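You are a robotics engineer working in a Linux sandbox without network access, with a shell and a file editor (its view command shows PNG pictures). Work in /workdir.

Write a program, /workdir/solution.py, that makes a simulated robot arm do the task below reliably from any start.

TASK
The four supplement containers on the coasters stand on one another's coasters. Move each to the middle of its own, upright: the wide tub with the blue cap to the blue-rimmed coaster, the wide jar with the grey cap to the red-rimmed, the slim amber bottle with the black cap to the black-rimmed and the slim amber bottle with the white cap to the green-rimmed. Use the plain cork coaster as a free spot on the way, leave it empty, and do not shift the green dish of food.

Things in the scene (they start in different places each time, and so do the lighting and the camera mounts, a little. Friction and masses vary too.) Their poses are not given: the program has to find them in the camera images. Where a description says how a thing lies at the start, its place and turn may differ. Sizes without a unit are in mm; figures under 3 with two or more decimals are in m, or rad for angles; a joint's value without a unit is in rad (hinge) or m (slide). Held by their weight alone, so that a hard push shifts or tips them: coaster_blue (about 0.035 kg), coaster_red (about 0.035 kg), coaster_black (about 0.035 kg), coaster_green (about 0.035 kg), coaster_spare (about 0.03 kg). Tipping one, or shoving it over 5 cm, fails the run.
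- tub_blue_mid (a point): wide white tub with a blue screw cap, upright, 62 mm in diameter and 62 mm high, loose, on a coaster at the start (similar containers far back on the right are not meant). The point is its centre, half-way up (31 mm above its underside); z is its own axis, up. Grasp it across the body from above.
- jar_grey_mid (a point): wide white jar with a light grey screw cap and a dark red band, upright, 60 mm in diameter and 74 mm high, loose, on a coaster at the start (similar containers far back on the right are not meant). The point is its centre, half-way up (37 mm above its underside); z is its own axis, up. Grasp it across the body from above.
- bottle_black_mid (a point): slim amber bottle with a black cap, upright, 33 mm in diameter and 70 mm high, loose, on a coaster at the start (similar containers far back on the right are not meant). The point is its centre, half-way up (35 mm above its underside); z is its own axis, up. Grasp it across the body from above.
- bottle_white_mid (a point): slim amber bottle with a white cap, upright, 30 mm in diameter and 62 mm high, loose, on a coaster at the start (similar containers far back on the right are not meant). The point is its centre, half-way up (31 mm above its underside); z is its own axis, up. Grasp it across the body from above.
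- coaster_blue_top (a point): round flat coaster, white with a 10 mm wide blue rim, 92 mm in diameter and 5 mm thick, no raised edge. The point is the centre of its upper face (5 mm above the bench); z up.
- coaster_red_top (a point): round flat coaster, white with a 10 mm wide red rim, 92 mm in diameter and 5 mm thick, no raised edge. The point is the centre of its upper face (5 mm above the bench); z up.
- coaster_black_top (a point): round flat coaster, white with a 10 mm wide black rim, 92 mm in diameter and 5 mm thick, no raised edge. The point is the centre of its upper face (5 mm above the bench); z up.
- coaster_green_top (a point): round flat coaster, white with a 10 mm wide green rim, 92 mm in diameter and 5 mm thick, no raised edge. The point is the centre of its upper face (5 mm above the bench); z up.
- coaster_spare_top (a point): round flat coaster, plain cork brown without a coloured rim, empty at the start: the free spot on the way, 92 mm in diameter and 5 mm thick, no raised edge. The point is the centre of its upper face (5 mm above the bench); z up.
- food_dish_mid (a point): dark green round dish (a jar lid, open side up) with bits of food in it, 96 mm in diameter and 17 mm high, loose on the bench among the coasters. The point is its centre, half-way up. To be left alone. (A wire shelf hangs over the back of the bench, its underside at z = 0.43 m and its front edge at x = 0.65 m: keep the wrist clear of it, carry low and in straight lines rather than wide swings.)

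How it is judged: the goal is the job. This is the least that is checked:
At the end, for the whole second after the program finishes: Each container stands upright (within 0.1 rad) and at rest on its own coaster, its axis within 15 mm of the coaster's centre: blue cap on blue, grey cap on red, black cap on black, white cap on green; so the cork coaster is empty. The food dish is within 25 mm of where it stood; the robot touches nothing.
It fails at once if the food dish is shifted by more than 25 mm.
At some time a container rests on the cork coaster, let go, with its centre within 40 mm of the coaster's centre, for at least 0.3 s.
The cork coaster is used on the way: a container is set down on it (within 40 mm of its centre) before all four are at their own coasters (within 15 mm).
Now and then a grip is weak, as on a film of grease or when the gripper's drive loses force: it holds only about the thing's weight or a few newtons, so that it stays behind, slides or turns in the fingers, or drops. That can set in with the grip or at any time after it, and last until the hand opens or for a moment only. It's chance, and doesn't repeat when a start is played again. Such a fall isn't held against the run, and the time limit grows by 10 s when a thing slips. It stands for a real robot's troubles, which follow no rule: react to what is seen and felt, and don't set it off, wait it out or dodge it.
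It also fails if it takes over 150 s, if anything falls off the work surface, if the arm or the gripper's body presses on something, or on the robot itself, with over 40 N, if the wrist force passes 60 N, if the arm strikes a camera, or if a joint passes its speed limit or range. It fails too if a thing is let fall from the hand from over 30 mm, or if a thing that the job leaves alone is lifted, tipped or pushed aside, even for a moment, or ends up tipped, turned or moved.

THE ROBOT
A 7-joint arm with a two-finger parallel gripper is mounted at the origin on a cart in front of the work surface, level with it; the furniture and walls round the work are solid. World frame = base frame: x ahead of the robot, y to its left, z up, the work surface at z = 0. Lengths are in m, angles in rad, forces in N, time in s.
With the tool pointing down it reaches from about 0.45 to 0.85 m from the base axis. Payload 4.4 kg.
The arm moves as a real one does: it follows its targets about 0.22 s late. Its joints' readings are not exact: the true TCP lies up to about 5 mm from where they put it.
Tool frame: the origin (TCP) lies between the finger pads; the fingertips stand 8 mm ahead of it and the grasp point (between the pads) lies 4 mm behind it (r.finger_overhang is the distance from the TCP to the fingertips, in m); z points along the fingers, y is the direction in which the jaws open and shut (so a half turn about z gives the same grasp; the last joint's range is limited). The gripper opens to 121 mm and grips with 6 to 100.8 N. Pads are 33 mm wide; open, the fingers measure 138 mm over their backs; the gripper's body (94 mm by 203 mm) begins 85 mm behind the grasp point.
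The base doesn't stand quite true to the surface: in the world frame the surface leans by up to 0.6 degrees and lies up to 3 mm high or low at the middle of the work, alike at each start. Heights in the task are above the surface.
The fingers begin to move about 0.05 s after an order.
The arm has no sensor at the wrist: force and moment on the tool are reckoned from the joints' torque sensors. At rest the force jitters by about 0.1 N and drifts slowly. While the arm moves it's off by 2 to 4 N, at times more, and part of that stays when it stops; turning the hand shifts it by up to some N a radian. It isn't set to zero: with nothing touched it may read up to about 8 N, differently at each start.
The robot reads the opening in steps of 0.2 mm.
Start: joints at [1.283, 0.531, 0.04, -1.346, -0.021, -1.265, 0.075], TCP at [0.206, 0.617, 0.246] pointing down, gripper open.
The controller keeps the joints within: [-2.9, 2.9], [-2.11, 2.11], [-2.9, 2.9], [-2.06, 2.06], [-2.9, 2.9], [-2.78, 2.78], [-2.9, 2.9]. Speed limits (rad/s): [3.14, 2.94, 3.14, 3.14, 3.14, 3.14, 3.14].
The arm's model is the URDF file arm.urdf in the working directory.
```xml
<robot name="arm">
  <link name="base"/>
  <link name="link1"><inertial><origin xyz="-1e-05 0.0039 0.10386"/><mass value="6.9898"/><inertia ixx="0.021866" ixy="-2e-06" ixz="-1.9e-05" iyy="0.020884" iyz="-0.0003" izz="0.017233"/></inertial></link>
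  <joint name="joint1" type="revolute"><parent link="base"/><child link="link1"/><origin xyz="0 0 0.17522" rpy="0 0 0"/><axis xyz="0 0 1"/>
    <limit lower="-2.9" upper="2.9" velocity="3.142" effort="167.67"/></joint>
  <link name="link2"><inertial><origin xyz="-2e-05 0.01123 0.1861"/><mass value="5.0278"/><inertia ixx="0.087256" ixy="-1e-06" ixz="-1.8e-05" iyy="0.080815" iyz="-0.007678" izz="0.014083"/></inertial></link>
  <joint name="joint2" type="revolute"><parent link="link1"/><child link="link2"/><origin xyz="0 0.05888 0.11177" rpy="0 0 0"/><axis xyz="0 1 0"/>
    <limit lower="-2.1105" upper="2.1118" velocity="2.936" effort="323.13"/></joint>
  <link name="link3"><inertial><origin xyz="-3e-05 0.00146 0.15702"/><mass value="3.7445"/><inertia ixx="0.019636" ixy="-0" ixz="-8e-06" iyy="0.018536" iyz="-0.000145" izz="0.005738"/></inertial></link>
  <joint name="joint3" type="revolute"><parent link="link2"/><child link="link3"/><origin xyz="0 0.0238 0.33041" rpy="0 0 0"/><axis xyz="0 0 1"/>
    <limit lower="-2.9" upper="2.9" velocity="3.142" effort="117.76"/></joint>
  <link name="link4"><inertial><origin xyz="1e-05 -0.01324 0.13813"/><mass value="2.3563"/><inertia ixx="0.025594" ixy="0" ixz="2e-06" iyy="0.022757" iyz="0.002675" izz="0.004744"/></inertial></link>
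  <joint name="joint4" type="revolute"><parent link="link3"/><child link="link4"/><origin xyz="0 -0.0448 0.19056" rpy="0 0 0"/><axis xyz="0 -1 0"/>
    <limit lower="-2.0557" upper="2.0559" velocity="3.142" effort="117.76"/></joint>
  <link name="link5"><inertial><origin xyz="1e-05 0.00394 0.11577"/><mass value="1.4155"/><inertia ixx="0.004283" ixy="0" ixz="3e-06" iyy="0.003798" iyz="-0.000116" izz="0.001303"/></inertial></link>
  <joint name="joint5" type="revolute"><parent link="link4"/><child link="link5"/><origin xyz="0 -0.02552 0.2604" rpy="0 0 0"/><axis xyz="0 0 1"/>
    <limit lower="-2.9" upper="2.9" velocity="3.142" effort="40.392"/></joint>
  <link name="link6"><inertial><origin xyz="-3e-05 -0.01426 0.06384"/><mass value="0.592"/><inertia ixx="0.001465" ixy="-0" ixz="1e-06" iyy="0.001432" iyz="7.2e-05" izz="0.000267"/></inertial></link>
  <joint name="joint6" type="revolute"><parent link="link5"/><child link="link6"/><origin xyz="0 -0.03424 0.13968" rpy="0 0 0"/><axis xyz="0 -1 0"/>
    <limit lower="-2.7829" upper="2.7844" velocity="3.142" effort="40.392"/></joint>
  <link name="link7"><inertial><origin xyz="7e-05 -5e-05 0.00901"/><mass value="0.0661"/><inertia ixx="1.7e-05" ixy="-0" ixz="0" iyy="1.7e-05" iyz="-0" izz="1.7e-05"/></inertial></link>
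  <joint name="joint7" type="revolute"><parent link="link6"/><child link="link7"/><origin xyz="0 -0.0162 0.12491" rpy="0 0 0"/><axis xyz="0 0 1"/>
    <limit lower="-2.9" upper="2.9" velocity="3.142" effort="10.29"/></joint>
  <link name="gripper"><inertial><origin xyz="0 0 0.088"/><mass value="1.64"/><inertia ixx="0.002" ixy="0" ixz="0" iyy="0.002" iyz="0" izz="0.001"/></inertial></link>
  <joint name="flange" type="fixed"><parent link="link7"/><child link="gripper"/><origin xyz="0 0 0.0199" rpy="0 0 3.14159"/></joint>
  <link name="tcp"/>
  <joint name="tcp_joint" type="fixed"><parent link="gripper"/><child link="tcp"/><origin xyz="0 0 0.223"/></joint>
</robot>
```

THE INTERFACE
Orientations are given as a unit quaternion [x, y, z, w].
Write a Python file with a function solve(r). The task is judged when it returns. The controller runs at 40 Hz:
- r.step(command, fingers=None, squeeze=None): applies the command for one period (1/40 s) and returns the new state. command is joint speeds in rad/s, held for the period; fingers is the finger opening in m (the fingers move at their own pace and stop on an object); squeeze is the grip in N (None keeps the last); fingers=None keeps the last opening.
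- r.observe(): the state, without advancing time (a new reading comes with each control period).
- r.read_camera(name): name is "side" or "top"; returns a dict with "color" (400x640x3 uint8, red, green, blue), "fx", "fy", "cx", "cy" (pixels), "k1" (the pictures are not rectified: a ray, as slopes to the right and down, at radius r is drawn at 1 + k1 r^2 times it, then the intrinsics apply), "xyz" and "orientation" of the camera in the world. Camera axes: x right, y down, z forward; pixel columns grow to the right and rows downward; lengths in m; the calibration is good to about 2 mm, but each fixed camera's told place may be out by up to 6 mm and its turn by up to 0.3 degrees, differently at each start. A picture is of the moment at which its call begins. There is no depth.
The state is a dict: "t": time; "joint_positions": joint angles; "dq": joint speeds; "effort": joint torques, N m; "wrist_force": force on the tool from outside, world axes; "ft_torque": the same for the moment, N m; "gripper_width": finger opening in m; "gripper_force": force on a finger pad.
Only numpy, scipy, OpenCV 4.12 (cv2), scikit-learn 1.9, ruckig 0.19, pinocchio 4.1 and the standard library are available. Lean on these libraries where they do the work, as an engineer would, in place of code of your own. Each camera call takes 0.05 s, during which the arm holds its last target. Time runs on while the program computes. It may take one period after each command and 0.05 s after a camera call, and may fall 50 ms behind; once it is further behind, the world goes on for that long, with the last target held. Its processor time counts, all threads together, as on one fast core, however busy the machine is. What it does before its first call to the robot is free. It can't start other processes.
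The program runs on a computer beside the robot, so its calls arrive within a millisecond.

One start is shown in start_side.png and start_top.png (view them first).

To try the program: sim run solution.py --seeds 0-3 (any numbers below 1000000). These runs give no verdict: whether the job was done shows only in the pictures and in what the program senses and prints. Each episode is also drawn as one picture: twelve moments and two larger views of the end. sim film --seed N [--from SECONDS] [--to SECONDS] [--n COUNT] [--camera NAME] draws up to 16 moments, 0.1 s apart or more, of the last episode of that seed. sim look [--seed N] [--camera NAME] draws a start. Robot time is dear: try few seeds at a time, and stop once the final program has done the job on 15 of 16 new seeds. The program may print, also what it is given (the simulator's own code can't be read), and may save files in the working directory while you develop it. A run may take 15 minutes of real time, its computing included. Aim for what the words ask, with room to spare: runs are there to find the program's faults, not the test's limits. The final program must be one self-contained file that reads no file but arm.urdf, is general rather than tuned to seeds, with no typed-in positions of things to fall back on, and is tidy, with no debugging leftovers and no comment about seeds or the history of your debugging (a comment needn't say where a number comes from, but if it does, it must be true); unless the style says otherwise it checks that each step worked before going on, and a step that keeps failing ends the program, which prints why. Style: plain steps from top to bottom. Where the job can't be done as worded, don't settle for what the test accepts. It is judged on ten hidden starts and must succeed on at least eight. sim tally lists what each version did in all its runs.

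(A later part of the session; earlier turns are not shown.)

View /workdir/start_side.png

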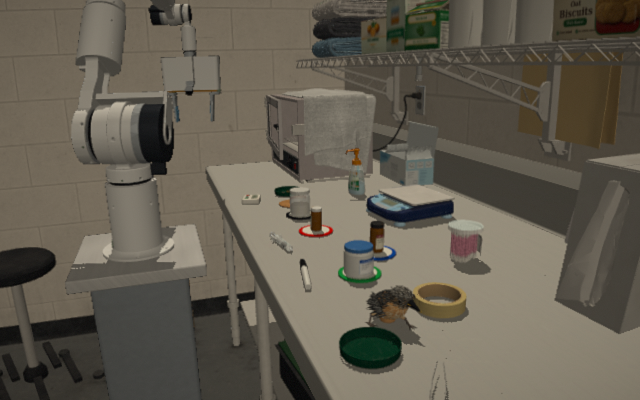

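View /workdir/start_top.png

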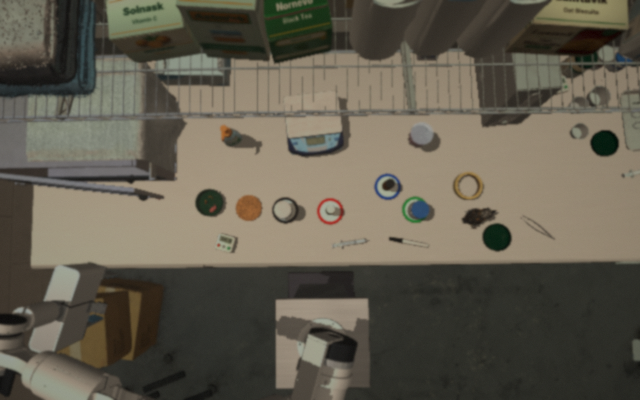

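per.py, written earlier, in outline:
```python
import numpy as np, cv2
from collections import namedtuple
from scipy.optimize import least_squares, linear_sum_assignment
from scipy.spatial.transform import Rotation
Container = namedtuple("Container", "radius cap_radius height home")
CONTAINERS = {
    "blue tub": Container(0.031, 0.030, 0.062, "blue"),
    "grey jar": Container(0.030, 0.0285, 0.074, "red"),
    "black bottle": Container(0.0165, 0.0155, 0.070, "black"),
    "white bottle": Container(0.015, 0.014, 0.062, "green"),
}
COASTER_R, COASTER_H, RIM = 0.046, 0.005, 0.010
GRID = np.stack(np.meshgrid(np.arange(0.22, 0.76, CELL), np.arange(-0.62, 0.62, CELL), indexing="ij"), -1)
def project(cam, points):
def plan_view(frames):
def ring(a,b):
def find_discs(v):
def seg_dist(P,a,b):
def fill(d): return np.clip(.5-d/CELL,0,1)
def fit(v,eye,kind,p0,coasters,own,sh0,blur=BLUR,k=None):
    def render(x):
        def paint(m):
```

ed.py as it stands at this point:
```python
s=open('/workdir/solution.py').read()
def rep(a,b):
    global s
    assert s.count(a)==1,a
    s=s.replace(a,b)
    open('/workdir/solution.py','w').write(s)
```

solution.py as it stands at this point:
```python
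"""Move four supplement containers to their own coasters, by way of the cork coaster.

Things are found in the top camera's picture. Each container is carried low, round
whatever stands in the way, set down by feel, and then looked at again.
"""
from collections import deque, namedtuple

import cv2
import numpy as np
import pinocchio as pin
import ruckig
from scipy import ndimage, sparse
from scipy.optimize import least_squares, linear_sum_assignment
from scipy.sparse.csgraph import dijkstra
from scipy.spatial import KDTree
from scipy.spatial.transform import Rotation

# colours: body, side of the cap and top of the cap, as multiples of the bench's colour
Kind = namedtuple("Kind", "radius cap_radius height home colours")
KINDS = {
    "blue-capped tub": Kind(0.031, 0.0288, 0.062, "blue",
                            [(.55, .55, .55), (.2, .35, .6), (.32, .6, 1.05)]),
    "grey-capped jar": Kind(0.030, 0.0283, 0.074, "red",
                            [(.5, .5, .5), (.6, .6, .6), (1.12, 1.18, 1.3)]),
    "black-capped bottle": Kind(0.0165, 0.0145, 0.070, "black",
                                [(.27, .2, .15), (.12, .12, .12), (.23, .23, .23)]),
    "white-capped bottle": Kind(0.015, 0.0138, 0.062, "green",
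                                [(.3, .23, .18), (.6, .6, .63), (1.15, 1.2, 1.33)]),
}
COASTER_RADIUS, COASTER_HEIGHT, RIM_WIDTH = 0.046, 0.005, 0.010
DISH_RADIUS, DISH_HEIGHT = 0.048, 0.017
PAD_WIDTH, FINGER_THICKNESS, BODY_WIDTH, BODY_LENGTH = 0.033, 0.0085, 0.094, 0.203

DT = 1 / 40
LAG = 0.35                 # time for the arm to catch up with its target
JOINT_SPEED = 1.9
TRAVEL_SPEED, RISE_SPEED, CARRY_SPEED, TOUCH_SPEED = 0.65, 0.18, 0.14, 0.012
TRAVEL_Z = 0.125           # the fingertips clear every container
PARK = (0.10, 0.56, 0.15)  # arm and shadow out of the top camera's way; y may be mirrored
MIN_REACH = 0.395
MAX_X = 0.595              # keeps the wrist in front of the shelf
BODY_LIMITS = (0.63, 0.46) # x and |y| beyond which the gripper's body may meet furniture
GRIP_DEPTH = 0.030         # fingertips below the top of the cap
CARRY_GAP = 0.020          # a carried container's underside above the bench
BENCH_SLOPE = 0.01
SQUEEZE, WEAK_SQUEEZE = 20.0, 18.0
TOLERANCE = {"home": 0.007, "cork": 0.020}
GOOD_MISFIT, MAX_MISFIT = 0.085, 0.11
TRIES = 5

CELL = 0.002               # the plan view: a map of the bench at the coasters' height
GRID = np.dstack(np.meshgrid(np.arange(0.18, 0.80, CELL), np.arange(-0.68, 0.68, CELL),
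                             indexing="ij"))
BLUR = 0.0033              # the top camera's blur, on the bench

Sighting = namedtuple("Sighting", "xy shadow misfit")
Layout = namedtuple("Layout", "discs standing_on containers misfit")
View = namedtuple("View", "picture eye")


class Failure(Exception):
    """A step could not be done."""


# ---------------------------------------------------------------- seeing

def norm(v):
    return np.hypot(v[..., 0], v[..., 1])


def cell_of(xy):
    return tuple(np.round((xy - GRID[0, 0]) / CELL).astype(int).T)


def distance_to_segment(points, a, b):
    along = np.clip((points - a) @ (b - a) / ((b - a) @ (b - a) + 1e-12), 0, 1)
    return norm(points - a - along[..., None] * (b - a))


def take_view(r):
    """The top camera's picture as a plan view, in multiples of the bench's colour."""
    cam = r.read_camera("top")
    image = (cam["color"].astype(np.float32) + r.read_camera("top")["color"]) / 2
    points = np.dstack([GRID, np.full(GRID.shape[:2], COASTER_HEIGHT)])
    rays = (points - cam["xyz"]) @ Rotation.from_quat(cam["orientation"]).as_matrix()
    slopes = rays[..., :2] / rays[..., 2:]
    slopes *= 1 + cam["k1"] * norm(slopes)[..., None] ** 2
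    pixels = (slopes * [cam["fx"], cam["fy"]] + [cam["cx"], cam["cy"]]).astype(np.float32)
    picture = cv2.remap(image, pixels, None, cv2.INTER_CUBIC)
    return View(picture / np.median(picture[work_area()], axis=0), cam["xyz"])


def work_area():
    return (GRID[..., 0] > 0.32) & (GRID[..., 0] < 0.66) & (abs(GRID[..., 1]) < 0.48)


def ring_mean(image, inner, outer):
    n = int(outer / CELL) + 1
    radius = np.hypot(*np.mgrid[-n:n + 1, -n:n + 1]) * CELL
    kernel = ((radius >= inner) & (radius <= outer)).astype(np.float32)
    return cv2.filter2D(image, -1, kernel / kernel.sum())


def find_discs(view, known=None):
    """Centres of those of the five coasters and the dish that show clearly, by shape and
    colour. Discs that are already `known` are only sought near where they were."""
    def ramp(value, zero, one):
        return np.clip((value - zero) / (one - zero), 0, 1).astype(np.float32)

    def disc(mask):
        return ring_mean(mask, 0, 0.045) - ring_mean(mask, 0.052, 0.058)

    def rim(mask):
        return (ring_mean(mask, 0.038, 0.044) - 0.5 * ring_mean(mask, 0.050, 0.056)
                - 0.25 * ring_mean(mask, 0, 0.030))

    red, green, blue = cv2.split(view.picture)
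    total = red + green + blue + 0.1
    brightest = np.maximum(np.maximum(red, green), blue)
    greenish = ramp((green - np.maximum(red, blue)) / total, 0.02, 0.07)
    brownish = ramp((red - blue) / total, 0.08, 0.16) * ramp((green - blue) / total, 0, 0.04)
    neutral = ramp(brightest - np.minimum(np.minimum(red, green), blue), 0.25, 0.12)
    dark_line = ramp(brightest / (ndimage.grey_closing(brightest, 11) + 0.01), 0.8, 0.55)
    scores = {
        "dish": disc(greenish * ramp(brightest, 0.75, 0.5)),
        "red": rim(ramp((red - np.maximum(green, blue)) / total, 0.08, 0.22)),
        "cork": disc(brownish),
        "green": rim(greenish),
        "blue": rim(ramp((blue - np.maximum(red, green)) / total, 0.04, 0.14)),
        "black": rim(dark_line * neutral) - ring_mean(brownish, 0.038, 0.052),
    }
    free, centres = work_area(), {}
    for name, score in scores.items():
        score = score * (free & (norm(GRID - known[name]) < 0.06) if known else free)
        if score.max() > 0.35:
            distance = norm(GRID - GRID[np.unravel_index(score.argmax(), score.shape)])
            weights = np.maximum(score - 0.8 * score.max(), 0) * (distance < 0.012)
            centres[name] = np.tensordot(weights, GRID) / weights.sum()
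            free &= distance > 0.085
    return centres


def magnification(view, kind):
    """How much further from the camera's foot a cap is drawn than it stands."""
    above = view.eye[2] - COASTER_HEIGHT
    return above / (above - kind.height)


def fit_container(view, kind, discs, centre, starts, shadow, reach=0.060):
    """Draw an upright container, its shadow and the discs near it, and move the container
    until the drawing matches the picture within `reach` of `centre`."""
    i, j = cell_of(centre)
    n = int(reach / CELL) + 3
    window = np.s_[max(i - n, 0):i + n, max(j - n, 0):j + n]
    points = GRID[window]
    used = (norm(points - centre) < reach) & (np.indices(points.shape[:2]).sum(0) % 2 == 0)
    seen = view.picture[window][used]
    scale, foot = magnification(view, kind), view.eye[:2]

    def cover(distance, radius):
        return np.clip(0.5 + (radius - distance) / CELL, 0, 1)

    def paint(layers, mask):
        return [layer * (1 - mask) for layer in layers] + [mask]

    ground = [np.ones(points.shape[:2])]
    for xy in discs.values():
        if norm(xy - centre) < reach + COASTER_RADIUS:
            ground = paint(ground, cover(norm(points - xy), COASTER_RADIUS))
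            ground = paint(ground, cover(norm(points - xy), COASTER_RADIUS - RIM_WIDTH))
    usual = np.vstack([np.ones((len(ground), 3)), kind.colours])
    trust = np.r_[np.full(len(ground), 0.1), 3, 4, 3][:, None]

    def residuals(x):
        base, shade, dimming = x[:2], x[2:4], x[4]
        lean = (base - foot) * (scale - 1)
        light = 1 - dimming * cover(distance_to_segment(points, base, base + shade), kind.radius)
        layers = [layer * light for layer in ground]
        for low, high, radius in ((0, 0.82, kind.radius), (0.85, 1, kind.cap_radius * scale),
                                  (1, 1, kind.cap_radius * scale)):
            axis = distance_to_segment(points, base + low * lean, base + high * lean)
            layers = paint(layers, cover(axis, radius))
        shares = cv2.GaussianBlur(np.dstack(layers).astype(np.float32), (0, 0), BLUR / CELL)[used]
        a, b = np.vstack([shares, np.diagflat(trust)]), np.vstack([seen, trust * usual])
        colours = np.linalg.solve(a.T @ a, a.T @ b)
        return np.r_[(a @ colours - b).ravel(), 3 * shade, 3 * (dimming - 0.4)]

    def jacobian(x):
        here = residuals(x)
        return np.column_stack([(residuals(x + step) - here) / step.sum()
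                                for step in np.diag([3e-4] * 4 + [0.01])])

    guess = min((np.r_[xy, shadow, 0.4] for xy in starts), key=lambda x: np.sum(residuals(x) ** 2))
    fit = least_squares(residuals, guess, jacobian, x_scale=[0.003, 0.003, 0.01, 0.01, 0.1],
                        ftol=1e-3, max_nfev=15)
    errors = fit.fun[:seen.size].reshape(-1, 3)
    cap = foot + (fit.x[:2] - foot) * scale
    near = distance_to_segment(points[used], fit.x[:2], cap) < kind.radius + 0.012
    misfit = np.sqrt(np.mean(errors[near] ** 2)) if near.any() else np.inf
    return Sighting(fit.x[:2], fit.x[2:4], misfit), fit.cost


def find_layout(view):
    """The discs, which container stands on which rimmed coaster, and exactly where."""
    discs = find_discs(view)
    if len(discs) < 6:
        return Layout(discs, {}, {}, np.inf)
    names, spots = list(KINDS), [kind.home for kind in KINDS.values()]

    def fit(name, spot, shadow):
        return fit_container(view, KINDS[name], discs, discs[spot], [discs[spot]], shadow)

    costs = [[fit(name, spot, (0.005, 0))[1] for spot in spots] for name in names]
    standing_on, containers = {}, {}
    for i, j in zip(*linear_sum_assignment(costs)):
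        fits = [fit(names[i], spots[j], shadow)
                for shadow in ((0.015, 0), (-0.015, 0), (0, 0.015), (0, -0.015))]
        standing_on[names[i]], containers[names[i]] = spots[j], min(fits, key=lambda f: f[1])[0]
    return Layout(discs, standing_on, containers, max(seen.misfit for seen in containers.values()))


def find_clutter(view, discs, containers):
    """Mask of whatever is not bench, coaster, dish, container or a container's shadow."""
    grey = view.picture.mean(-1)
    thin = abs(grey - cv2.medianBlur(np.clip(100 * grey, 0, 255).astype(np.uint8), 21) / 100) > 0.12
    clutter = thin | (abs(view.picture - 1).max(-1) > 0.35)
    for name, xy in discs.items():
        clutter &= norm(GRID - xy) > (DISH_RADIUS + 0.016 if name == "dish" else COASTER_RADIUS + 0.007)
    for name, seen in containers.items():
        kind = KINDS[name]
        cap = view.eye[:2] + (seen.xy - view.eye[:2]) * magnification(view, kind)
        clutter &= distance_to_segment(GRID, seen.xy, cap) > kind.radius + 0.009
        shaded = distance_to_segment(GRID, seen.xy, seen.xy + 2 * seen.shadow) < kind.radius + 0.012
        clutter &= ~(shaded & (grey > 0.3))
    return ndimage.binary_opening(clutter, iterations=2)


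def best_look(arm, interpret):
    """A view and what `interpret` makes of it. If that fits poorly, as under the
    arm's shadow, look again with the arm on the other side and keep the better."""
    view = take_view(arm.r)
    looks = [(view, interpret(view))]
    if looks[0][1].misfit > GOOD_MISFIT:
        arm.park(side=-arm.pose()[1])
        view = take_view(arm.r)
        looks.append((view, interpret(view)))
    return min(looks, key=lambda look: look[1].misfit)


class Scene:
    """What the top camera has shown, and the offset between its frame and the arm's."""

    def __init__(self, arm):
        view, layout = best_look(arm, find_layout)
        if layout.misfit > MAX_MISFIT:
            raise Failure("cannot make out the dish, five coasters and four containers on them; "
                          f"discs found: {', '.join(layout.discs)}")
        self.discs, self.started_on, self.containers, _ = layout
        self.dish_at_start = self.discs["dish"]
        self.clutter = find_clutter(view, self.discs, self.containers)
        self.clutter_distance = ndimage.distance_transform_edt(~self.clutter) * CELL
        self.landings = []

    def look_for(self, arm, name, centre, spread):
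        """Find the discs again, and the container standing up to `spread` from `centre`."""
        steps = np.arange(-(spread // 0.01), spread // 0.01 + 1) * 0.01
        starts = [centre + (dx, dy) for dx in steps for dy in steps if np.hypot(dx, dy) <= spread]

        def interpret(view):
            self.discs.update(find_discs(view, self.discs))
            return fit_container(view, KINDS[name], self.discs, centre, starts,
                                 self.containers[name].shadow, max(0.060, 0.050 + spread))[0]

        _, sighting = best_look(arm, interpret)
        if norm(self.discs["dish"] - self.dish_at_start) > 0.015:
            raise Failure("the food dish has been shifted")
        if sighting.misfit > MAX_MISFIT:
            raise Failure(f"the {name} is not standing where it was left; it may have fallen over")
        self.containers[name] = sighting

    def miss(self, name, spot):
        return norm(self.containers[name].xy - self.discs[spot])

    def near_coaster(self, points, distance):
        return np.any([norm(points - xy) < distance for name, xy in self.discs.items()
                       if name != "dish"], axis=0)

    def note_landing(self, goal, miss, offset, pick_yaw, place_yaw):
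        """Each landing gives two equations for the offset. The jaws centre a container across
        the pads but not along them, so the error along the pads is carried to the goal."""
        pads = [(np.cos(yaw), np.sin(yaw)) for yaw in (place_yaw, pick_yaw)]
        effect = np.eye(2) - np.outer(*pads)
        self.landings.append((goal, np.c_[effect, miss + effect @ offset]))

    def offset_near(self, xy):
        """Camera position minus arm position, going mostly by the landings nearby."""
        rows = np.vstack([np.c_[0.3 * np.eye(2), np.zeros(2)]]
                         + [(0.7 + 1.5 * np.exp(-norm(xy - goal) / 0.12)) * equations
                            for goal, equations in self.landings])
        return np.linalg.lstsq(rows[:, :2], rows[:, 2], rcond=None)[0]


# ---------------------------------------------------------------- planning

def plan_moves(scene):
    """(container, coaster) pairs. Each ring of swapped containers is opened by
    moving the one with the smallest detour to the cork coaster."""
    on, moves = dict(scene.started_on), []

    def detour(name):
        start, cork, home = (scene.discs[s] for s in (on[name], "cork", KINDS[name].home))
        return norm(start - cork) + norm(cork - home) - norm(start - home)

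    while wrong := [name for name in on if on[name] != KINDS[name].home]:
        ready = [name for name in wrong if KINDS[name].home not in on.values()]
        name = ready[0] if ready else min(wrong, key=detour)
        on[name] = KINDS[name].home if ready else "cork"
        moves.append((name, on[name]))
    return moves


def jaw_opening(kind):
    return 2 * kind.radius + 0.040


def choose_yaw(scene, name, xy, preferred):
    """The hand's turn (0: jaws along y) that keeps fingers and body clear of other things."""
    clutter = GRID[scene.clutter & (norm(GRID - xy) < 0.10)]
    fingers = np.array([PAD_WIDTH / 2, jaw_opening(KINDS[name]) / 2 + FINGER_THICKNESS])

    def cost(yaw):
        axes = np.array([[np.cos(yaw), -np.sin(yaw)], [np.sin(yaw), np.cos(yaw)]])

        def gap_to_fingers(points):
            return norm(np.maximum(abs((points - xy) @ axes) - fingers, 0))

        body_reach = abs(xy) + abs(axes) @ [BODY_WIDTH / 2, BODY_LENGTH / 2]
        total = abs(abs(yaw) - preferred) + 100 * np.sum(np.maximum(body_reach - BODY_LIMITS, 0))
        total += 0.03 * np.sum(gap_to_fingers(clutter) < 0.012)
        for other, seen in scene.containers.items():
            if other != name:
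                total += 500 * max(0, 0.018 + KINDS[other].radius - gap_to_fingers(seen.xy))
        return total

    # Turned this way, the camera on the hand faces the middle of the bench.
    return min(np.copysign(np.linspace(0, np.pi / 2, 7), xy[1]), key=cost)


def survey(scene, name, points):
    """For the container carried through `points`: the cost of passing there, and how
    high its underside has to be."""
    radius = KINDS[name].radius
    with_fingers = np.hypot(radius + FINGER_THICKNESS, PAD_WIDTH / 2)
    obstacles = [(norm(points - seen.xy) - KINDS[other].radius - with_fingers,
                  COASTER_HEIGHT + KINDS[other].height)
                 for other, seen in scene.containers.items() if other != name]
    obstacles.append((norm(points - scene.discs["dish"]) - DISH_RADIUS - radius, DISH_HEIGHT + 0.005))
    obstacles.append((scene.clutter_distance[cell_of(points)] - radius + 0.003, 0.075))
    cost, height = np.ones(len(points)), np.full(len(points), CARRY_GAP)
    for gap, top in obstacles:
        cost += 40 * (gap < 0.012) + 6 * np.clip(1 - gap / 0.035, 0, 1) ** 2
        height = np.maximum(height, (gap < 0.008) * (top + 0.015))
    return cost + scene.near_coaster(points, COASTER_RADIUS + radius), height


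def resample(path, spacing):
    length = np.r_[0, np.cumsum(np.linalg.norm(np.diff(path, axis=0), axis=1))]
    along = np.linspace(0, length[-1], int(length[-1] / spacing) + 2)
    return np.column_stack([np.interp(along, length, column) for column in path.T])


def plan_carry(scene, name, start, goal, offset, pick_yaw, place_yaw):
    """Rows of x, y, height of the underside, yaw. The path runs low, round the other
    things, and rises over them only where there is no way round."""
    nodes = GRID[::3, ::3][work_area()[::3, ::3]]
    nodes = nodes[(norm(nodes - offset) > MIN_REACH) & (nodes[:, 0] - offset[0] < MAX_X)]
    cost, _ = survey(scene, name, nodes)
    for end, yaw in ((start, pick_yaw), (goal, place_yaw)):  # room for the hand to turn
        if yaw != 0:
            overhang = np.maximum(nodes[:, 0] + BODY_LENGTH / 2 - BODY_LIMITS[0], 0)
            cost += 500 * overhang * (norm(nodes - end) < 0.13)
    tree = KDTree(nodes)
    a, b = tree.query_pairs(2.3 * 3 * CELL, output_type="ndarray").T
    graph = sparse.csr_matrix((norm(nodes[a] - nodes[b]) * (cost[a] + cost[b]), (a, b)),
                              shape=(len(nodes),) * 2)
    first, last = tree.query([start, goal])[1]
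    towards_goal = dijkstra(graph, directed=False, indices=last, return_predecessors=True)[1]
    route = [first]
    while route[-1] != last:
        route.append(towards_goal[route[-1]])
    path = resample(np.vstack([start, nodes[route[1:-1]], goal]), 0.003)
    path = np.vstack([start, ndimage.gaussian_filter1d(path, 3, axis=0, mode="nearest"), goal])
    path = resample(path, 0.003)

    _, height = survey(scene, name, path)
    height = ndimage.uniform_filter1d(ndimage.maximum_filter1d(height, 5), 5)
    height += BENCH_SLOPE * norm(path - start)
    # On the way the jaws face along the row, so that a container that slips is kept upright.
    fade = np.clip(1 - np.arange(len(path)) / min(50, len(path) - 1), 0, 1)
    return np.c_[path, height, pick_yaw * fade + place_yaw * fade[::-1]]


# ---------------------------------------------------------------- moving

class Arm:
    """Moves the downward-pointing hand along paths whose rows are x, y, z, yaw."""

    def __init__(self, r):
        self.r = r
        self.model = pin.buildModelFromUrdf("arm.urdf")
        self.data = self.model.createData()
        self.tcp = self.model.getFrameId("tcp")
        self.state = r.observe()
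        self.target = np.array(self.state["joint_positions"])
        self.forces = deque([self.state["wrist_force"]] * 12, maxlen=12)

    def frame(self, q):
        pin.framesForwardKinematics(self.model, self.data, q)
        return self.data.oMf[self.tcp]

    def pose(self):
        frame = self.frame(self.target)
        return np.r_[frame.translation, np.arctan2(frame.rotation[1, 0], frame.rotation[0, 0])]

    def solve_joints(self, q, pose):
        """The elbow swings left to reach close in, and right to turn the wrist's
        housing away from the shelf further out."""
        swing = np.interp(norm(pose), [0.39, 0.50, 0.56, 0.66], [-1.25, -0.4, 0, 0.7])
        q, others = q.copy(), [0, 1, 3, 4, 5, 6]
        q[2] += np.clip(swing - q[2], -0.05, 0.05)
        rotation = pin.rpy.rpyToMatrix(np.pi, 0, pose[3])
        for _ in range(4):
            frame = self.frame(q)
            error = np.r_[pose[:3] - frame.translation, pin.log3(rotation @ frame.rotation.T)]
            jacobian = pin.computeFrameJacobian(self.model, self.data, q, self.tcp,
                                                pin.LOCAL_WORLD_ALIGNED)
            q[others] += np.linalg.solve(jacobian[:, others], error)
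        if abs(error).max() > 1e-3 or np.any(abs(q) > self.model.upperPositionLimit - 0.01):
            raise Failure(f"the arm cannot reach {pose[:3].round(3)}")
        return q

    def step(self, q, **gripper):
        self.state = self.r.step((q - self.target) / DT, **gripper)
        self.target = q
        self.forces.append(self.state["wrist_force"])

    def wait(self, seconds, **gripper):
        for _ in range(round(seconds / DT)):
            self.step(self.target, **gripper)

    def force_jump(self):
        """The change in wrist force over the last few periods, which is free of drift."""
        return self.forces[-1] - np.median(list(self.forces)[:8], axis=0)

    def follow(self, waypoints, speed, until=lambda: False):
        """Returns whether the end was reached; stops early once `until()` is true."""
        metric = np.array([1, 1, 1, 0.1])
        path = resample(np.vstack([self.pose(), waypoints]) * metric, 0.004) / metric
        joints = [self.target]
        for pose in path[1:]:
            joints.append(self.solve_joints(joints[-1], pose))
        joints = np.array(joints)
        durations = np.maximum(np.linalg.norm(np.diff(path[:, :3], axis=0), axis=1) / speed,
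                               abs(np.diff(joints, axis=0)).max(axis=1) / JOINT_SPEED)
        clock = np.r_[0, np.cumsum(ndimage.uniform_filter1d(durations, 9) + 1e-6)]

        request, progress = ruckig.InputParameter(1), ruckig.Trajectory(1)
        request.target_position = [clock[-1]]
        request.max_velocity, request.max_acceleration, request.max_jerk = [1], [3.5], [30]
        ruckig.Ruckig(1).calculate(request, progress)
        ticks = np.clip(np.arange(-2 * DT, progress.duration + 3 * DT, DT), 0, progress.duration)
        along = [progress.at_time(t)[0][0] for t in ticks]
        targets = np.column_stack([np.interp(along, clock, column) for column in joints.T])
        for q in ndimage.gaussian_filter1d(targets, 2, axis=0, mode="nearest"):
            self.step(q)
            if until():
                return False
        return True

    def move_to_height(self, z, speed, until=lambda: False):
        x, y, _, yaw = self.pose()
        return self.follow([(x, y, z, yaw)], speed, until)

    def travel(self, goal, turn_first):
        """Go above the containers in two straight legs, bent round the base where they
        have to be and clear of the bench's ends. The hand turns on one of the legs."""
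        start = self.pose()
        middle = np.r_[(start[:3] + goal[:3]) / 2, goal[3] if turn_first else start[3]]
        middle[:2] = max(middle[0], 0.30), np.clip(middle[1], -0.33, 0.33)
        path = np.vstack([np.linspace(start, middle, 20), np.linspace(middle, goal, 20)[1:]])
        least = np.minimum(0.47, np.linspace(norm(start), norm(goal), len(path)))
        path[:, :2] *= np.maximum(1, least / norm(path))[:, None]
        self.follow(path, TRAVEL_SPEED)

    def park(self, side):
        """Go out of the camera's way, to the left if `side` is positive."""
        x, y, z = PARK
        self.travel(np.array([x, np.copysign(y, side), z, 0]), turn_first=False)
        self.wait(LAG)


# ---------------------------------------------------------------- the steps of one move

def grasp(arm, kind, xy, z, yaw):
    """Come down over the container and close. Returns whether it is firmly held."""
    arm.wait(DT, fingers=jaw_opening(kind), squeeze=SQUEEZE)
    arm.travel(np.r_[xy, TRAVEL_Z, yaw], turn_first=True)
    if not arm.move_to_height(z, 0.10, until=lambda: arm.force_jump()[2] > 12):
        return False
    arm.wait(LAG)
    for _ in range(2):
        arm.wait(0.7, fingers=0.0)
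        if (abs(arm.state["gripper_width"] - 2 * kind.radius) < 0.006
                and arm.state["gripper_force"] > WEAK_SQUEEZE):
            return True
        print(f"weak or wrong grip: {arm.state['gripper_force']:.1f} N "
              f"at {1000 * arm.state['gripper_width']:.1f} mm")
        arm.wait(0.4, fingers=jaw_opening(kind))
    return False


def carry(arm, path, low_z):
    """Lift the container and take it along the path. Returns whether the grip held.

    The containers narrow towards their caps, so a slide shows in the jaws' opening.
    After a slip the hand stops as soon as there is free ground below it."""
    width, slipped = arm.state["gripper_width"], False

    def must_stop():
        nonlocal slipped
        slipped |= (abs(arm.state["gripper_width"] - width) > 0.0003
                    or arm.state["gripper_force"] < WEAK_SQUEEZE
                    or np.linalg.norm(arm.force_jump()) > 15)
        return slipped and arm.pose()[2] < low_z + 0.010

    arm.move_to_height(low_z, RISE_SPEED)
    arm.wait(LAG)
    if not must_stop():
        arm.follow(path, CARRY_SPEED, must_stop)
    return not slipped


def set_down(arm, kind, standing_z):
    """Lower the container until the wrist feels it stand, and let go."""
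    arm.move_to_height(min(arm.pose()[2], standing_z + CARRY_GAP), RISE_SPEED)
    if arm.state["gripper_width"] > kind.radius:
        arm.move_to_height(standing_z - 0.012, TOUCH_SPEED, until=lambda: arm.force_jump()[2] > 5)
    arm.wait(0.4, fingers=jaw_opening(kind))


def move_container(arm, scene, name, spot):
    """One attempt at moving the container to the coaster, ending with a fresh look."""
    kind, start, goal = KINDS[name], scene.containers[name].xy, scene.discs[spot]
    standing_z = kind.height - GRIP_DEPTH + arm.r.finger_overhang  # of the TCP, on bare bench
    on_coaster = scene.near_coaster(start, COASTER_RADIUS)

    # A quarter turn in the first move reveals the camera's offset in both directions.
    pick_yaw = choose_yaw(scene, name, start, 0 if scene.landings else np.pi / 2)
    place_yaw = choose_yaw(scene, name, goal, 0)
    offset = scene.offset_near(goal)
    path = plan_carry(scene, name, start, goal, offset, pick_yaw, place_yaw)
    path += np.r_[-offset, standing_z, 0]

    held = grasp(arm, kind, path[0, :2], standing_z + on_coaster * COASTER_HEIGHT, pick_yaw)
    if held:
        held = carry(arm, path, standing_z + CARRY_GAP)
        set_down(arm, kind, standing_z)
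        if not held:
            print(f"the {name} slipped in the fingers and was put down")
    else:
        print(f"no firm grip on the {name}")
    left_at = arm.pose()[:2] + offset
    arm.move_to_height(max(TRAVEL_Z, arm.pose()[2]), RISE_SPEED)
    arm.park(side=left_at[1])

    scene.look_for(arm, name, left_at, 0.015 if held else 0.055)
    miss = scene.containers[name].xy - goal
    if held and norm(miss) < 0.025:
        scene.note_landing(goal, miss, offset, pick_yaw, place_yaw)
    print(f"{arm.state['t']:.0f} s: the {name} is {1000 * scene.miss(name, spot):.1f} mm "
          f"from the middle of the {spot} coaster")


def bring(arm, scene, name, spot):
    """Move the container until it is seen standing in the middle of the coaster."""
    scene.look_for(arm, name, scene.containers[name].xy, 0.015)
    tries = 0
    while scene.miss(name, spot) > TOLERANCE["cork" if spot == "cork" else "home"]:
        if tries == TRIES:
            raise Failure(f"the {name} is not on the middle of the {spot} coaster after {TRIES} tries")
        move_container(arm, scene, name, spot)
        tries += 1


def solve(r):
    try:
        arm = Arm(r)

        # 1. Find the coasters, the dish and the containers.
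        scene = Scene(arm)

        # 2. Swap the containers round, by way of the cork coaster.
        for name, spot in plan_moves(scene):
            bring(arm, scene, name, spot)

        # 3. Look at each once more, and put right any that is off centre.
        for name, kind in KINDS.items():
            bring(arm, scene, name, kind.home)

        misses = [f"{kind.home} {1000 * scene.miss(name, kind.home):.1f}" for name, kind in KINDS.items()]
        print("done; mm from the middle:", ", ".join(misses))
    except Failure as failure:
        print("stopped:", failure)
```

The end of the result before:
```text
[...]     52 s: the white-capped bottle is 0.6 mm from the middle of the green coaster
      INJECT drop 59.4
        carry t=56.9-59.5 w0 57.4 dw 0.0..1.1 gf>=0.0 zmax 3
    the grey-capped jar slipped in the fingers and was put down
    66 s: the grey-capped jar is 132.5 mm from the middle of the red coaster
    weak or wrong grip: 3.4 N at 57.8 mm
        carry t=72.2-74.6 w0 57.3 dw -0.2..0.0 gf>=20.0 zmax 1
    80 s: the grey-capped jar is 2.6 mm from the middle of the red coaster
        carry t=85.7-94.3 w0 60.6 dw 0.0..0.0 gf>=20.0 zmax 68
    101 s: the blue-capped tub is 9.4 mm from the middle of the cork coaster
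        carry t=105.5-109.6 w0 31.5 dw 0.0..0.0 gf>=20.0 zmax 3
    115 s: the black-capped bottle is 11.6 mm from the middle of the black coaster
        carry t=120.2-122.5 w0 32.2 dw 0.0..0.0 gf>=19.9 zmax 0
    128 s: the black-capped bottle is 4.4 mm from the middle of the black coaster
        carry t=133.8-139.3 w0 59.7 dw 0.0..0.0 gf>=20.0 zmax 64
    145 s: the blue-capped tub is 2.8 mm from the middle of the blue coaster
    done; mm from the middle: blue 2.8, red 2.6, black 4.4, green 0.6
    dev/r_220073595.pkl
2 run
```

```bash
cd /workdir; cat > chk.txt <<'E'

_nl=Scene.note_landing
def _n(s,goal,miss,off,a,b):
    print('    land at',goal.round(2),'miss',(miss*1e3).round(1),'offset used',(off*1e3).round(1),'yaws',round(a,1),round(b,1));_nl(s,goal,miss,off,a,b)
Scene.note_landing=_n
_s2=solve
def solve(r):
    _s2(r);_p.dump({n:[r.read_camera(n) for _ in range(2)] for n in('top','side')},open('dev/e_%d.pkl'%_t.time_ns(),'wb'))
E
cat solution.py harness.txt chk.txt > logged.py; sim run logged.py --seeds 14-15 | grep -v "drawn\|down at"
cat > e.py <<'E'
import glob,pickle,numpy as np,cv2,solution as S
from per import project
class R:
    def __init__(s,d): s.d=d;s.i=-1
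    def read_camera(s,n): s.i+=1;return s.d[s.i%2]
ims=[]
for f in sorted(glob.glob('dev/e_*.pkl')):
    d=pickle.load(open(f,'rb'));l=S.find_layout(S.take_view(R(d['top'])));c=d['side'][0];row=[]
    for n,s in l.containers.items():
        k=S.KINDS[n];co=l.discs[k.home];a=np.linspace(0,6.3,40)[:,None];C=np.c_[np.cos(a),np.sin(a)]
        u,v=project(c,np.r_[co,.035]).astype(int);im=cv2.resize(c['color'][v-25:v+25,u-28:u+28],None,fx=8,fy=8,interpolation=cv2.INTER_CUBIC)
        for xy,r,z in ((co,.046,.005),(s.xy,k.radius,.005),(s.xy,k.cap_radius,.005+k.height)):
            cv2.polylines(im,[((project(c,np.c_[xy+r*C,np.full(40,z)])-[u-28,v-25]+.5)*8).astype('i4')],True,(255,255,0))
        row.append(im)
    ims.append(np.hstack(row))
cv2.imwrite('dev/O.png',np.vstack(ims)[...,::-1])
E
python e.py
```

View /workdir/dev/O.png

```text
seed 14: ran (111.27 s, 6.03 s of it while the program computed)
  peaks (forces smoothed over 0.04 s; joint_speed as a share of its limit): {'wrist_N': 22.87, 'joint_speed': 0.61}
  printed:
        carry t=7.3-10.2 w0 57.4 dw 0.0..0.0 gf>=20.0 zmax 2
        land at [ 0.45 -0.39] miss [5.4 1.2] offset used [0. 0.] yaws -1.6 -1.3
    16 s: the grey-capped jar is 8.2 mm from the middle of the cork coaster
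        carry t=20.9-23.3 w0 27.8 dw 0.0..0.0 gf>=19.9 zmax 1
        land at [ 0.45 -0.18] miss [1.6 2.9] offset used [4.5 1.6] yaws -0.0 -0.0
    29 s: the white-capped bottle is 3.3 mm from the middle of the green coaster
        carry t=33.6-37.4 w0 57.3 dw 0.0..0.0 gf>=20.0 zmax 3
        land at [ 0.53 -0.08] miss [1.4 3.7] offset used [3.8 4.3] yaws -1.3 -0.0
    43 s: the grey-capped jar is 4.0 mm from the middle of the red coaster
        carry t=48.5-57.3 w0 60.6 dw 0.0..0.0 gf>=20.0 zmax 76
        land at [ 0.45 -0.39] miss [ 1.7 -3.9] offset used [3.8 5.7] yaws 0.0 -1.3
    64 s: the blue-capped tub is 8.4 mm from the middle of the cork coaster
        carry t=69.0-73.1 w0 31.5 dw 0.0..0.0 gf>=20.0 zmax 3
        land at [0.54 0.38] miss [-3.   9.7] offset used [3.2 5.1] yaws 0.0 0.0
    78 s: the black-capped bottle is 11.3 mm from the middle of the black coaster
        carry t=83.8-86.0 w0 32.0 dw 0.0..0.0 gf>=20.0 zmax 0
        land at [0.54 0.38] miss [-0.8  3.9] offset used [-1.3 12.5] yaws 1.6 0.0
    92 s: the black-capped bottle is 3.8 mm from the middle of the black coaster
        carry t=97.3-102.9 w0 60.5 dw 0.0..0.0 gf>=20.0 zmax 72
        land at [0.48 0.05] miss [-2.1 -2. ] offset used [-1.   9.8] yaws -1.3 0.0
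    108 s: the blue-capped tub is 2.0 mm from the middle of the blue coaster
    done; mm from the middle: blue 2.0, red 3.9, black 3.8, green 3.4
    dev/r_220223232.pkl
seed 15: ran (103.35 s, 5.85 s of it while the program computed)
  peaks (forces smoothed over 0.04 s; joint_speed as a share of its limit): {'wrist_N': 22.06, 'joint_speed': 0.61}
  printed:
        carry t=7.0-9.9 w0 57.0 dw 0.0..0.0 gf>=21.8 zmax 2
        land at [ 0.44 -0.2 ] miss [7.6 3. ] offset used [0. 0.] yaws -1.6 -0.0
    15 s: the grey-capped jar is 11.2 mm from the middle of the cork coaster
        carry t=20.4-22.8 w0 29.0 dw 0.0..0.0 gf>=20.0 zmax 1
        land at [ 0.46 -0.  ] miss [0.1 1.4] offset used [4.1 3.1] yaws 0.0 -0.0
    28 s: the white-capped bottle is 1.4 mm from the middle of the green coaster
        carry t=32.9-37.1 w0 57.0 dw 0.0..0.0 gf>=20.0 zmax 3
        land at [0.44 0.11] miss [-0.2  2.3] offset used [3.2 4. ] yaws -0.0 0.0
    42 s: the grey-capped jar is 2.4 mm from the middle of the red coaster
        carry t=47.0-53.9 w0 59.8 dw 0.0..0.0 gf>=20.0 zmax 72
        land at [ 0.44 -0.2 ] miss [ 2.  -1.8] offset used [4.  3.5] yaws 0.0 -0.0
    60 s: the blue-capped tub is 2.7 mm from the middle of the cork coaster
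        carry t=65.0-67.6 w0 30.7 dw 0.0..0.0 gf>=19.9 zmax 2
        land at [0.49 0.36] miss [-1.6  8.8] offset used [3.  4.1] yaws 0.0 0.0
    73 s: the black-capped bottle is 9.7 mm from the middle of the black coaster
        carry t=77.9-80.0 w0 32.2 dw 0.0..0.0 gf>=20.0 zmax 0
        land at [0.49 0.36] miss [-1.   2.2] offset used [-1.9  9.9] yaws 1.3 0.0
    85 s: the black-capped bottle is 2.5 mm from the middle of the black coaster
        carry t=90.6-95.2 w0 59.7 dw 0.0..0.0 gf>=20.0 zmax 4
        land at [0.53 0.2 ] miss [-1.1 -0.8] offset used [-3.   8.2] yaws -0.0 0.0
    100 s: the blue-capped tub is 0.9 mm from the middle of the blue coaster
    done; mm from the middle: blue 0.9, red 2.4, black 2.4, green 1.4
    dev/r_220230365.pkl
2 run
```

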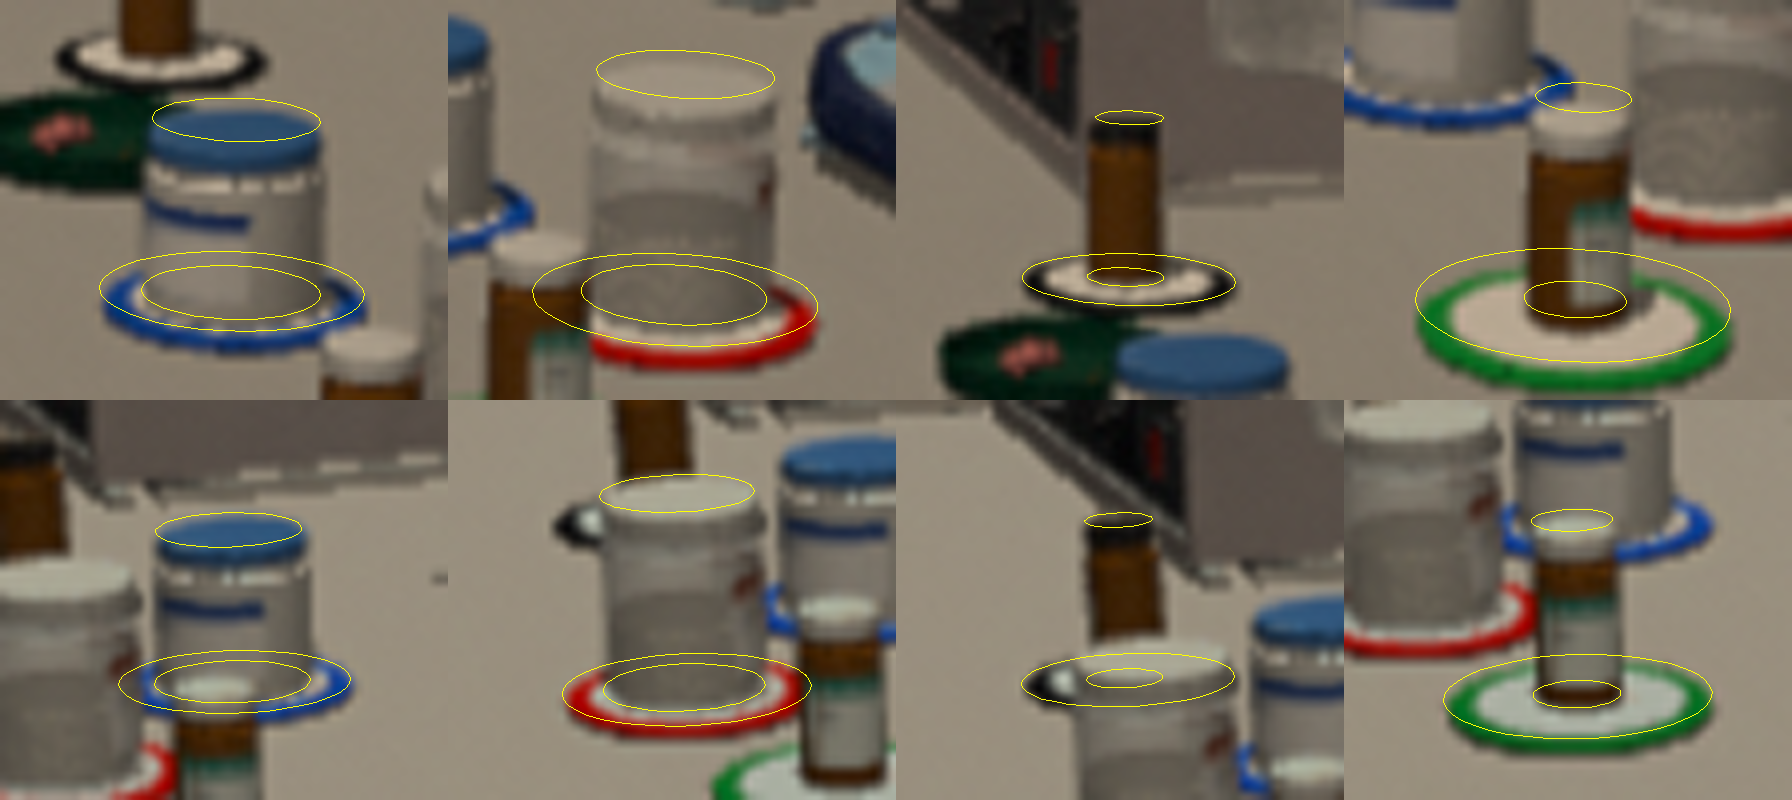

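```bash
cd /workdir; python - <<'E'
import ed
from ed import rep
def between(a,b,new):
    i=ed.s.index(a);j=ed.s.index(b,i);rep(ed.s[i:j],new)
between("\n    def note_landing","# ---------------------------------------------------------------- planning",'''

class HandEye:
    """The offset of camera positions from arm positions, learnt from where containers
    land. It has a constant part and a part that grows along the bench."""

    def __init__(self):
        self.terms = np.zeros(4)
        self.landings = []

    def offset(self, points):
        return self.terms[:2] + self.terms[2:] * points[..., 1:2]

    def note_landing(self, start, goal, miss, pick_yaw, place_yaw):
        """The jaws centre a container across the pads but not along them, so the error
        along the pads at the start is carried to the goal."""
        at_start, at_goal = (np.hstack([np.eye(2), np.eye(2) * xy[1]]) for xy in (start, goal))
        pads = [(np.cos(yaw), np.sin(yaw)) for yaw in (place_yaw, pick_yaw)]
        effect = at_goal - np.outer(*pads) @ at_start
        self.landings.append((goal, np.c_[effect, miss + effect @ self.terms]))

    def fit_near(self, xy):
        """Least squares, going mostly by the landings near `xy`."""
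        prior = np.c_[np.diag([0.3, 0.3, 0.25, 0.2]), np.zeros(4)]
        rows = np.vstack([prior] + [(0.7 + 1.5 * np.exp(-norm(xy - goal) / 0.12)) * equations
                                    for goal, equations in self.landings])
        self.terms = np.linalg.lstsq(rows[:, :4], rows[:, 4], rcond=None)[0]


''')
rep("        self.landings = []\n\n    def look_for","        self.hand_eye = HandEye()\n\n    def look_for")
rep('''"""What the top camera has shown, and the offset between its frame and the arm's."""''','''"""What the top camera has shown, in the camera's own reckoning of the world."""''')
rep("goal, offset, pick_yaw, place_yaw):\n    \"\"\"Rows","goal, pick_yaw, place_yaw):\n    \"\"\"Rows")
rep('''    nodes = nodes[(norm(nodes - offset) > MIN_REACH) & (nodes[:, 0] - offset[0] < MAX_X)]
''','''    for_arm = nodes - scene.hand_eye.offset(nodes)
    nodes = nodes[(norm(for_arm) > MIN_REACH) & (for_arm[:, 0] < MAX_X)]
''')
rep("0 if scene.landings else","0 if hand_eye.landings else")
rep("    on_coaster = scene.near_coaster(start, COASTER_RADIUS)\n","    on_coaster = scene.near_coaster(start, COASTER_RADIUS)\n    hand_eye = scene.hand_eye\n    hand_eye.fit_near(goal)\n")
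between("    offset = scene.offset_near(goal)","\n    held = grasp",'''    path = plan_carry(scene, name, start, goal, pick_yaw, place_yaw)
    path[:, :2] -= hand_eye.offset(path)
    path[:, 2] += standing_z
''')
rep("arm.pose()[:2] + offset","arm.pose()[:2] + hand_eye.offset(arm.pose())")
rep("scene.note_landing(goal, miss, offset, pick_yaw, place_yaw)","hand_eye.note_landing(start, goal, miss, pick_yaw, place_yaw)")
rep('''MAX_X = 0.595              # keeps the wrist in front of the shelf
BODY_LIMITS = (0.63, 0.46) # x and |y| beyond which the gripper's body may meet furniture
''','''MAX_X = 0.595              # keeps the wrist in front of the shelf
BODY_LIMITS = 0.63, 0.46   # x and |y| beyond which the gripper's body may meet furniture
''')
rep("BENCH_SLOPE = 0.01\n","BENCH_SLOPE = 0.01         # the most the bench may rise per metre carried\n")
rep("GOOD_MISFIT, MAX_MISFIT = 0.085, 0.11\n","GOOD_MISFIT, MAX_MISFIT = 0.085, 0.11  # rms colour error of a fitted container\n")
rep('''f"the {name} slipped in the fingers and was put down"''','''f"the grip on the {name} gave way, so it was put down"''')
E
OMP_NUM_THREADS=1 python off2.py | awk '{print $1,$7,$9,$11,$13,$14}' | sort -n | tail -4; sim run solution.py --seeds 1000-1007 | grep -v "drawn"
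```

```text
99 0.149, 0.044, 0.023, 0.079} done;
100 0.076, 0.015, 0.05, 0.067} done;
100 0.127, 0.098, 0.023, 0.068} done;
101 0.124, 0.093, 0.046, 0.103} done;
seed 1000: ran (77.25 s, 5.17 s of it while the program computed)
  peaks (forces smoothed over 0.04 s; joint_speed as a share of its limit): {'wrist_N': 18.72, 'joint_speed': 0.6}
  printed:
    15 s: the black-capped bottle is 10.4 mm from the middle of the cork coaster
    32 s: the blue-capped tub is 0.7 mm from the middle of the blue coaster
    45 s: the white-capped bottle is 5.8 mm from the middle of the green coaster
    59 s: the grey-capped jar is 1.8 mm from the middle of the red coaster
    74 s: the black-capped bottle is 3.8 mm from the middle of the black coaster
    done; mm from the middle: blue 0.7, red 1.8, black 3.7, green 5.8
seed 1001: ran (76.36 s, 5.36 s of it while the program computed)
  peaks (forces smoothed over 0.04 s; joint_speed as a share of its limit): {'wrist_N': 22.08, 'joint_speed': 0.6}
  printed:
    18 s: the black-capped bottle is 14.2 mm from the middle of the cork coaster
    32 s: the blue-capped tub is 0.7 mm from the middle of the blue coaster
    44 s: the white-capped bottle is 2.3 mm from the middle of the green coaster
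    60 s: the grey-capped jar is 1.5 mm from the middle of the red coaster
    73 s: the black-capped bottle is 1.5 mm from the middle of the black coaster
    done; mm from the middle: blue 0.7, red 1.6, black 1.5, green 2.3
seed 1002: ran (81.16 s, 5.21 s of it while the program computed)
  peaks (forces smoothed over 0.04 s; joint_speed as a share of its limit): {'wrist_N': 16.93, 'joint_speed': 0.6}
  printed:
    15 s: the black-capped bottle is 8.3 mm from the middle of the cork coaster
    34 s: the blue-capped tub is 6.4 mm from the middle of the blue coaster
    51 s: the white-capped bottle is 0.6 mm from the middle of the green coaster
    64 s: the grey-capped jar is 0.2 mm from the middle of the red coaster
    78 s: the black-capped bottle is 1.7 mm from the middle of the black coaster
    done; mm from the middle: blue 6.4, red 0.2, black 1.7, green 0.6
seed 1003: ran (83.36 s, 5.48 s of it while the program computed)
  peaks (forces smoothed over 0.04 s; joint_speed as a share of its limit): {'wrist_N': 22.02, 'joint_speed': 0.6}
  printed:
    16 s: the blue-capped tub is 14.7 mm from the middle of the cork coaster
    34 s: the white-capped bottle is 3.7 mm from the middle of the green coaster
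    51 s: the grey-capped jar is 4.6 mm from the middle of the red coaster
    68 s: the black-capped bottle is 0.2 mm from the middle of the black coaster
    80 s: the blue-capped tub is 0.9 mm from the middle of the blue coaster
    done; mm from the middle: blue 1.0, red 4.6, black 0.2, green 3.7
seed 1004: ran (75.71 s, 5.66 s of it while the program computed)
  peaks (forces smoothed over 0.04 s; joint_speed as a share of its limit): {'wrist_N': 18.65, 'joint_speed': 0.59}
  printed:
    weak or wrong grip: 8.0 N at 60.5 mm
    19 s: the blue-capped tub is 8.3 mm from the middle of the cork coaster
    weak or wrong grip: 1.3 N at 31.0 mm
    33 s: the black-capped bottle is 5.4 mm from the middle of the black coaster
    45 s: the grey-capped jar is 1.6 mm from the middle of the red coaster
    60 s: the white-capped bottle is 1.8 mm from the middle of the green coaster
    73 s: the blue-capped tub is 0.9 mm from the middle of the blue coaster
    done; mm from the middle: blue 0.9, red 1.6, black 5.4, green 1.7
seed 1005: ran (81.1 s, 5.35 s of it while the program computed)
  peaks (forces smoothed over 0.04 s; joint_speed as a share of its limit): {'wrist_N': 15.95, 'joint_speed': 0.6}
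  printed:
    19 s: the blue-capped tub is 9.1 mm from the middle of the cork coaster
    35 s: the black-capped bottle is 1.2 mm from the middle of the black coaster
    51 s: the grey-capped jar is 3.2 mm from the middle of the red coaster
    64 s: the white-capped bottle is 4.5 mm from the middle of the green coaster
    weak or wrong grip: 9.1 N at 58.6 mm
    78 s: the blue-capped tub is 2.0 mm from the middle of the blue coaster
    done; mm from the middle: blue 2.0, red 3.2, black 1.1, green 4.4
seed 1006: ran (76.54 s, 5.17 s of it while the program computed)
  peaks (forces smoothed over 0.04 s; joint_speed as a share of its limit): {'wrist_N': 22.1, 'joint_speed': 0.6}
  printed:
    17 s: the blue-capped tub is 7.0 mm from the middle of the cork coaster
    32 s: the white-capped bottle is 4.7 mm from the middle of the green coaster
    45 s: the grey-capped jar is 3.0 mm from the middle of the red coaster
    59 s: the black-capped bottle is 3.3 mm from the middle of the black coaster
    74 s: the blue-capped tub is 2.8 mm from the middle of the blue coaster
    done; mm from the middle: blue 2.9, red 3.0, black 3.3, green 4.7
seed 1007: ran (94.18 s, 5.76 s of it while the program computed)
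  peaks (forces smoothed over 0.04 s; joint_speed as a share of its limit): {'wrist_N': 17.71, 'joint_speed': 0.59}
  printed:
    17 s: the grey-capped jar is 4.7 mm from the middle of the cork coaster
    32 s: the white-capped bottle is 5.6 mm from the middle of the green coaster
    46 s: the grey-capped jar is 0.8 mm from the middle of the red coaster
    63 s: the blue-capped tub is 0.6 mm from the middle of the cork coaster
    77 s: the black-capped bottle is 2.8 mm from the middle of the black coaster
    91 s: the blue-capped tub is 0.9 mm from the middle of the blue coaster
    done; mm from the middle: blue 0.9, red 0.7, black 2.7, green 5.6
8 run
```

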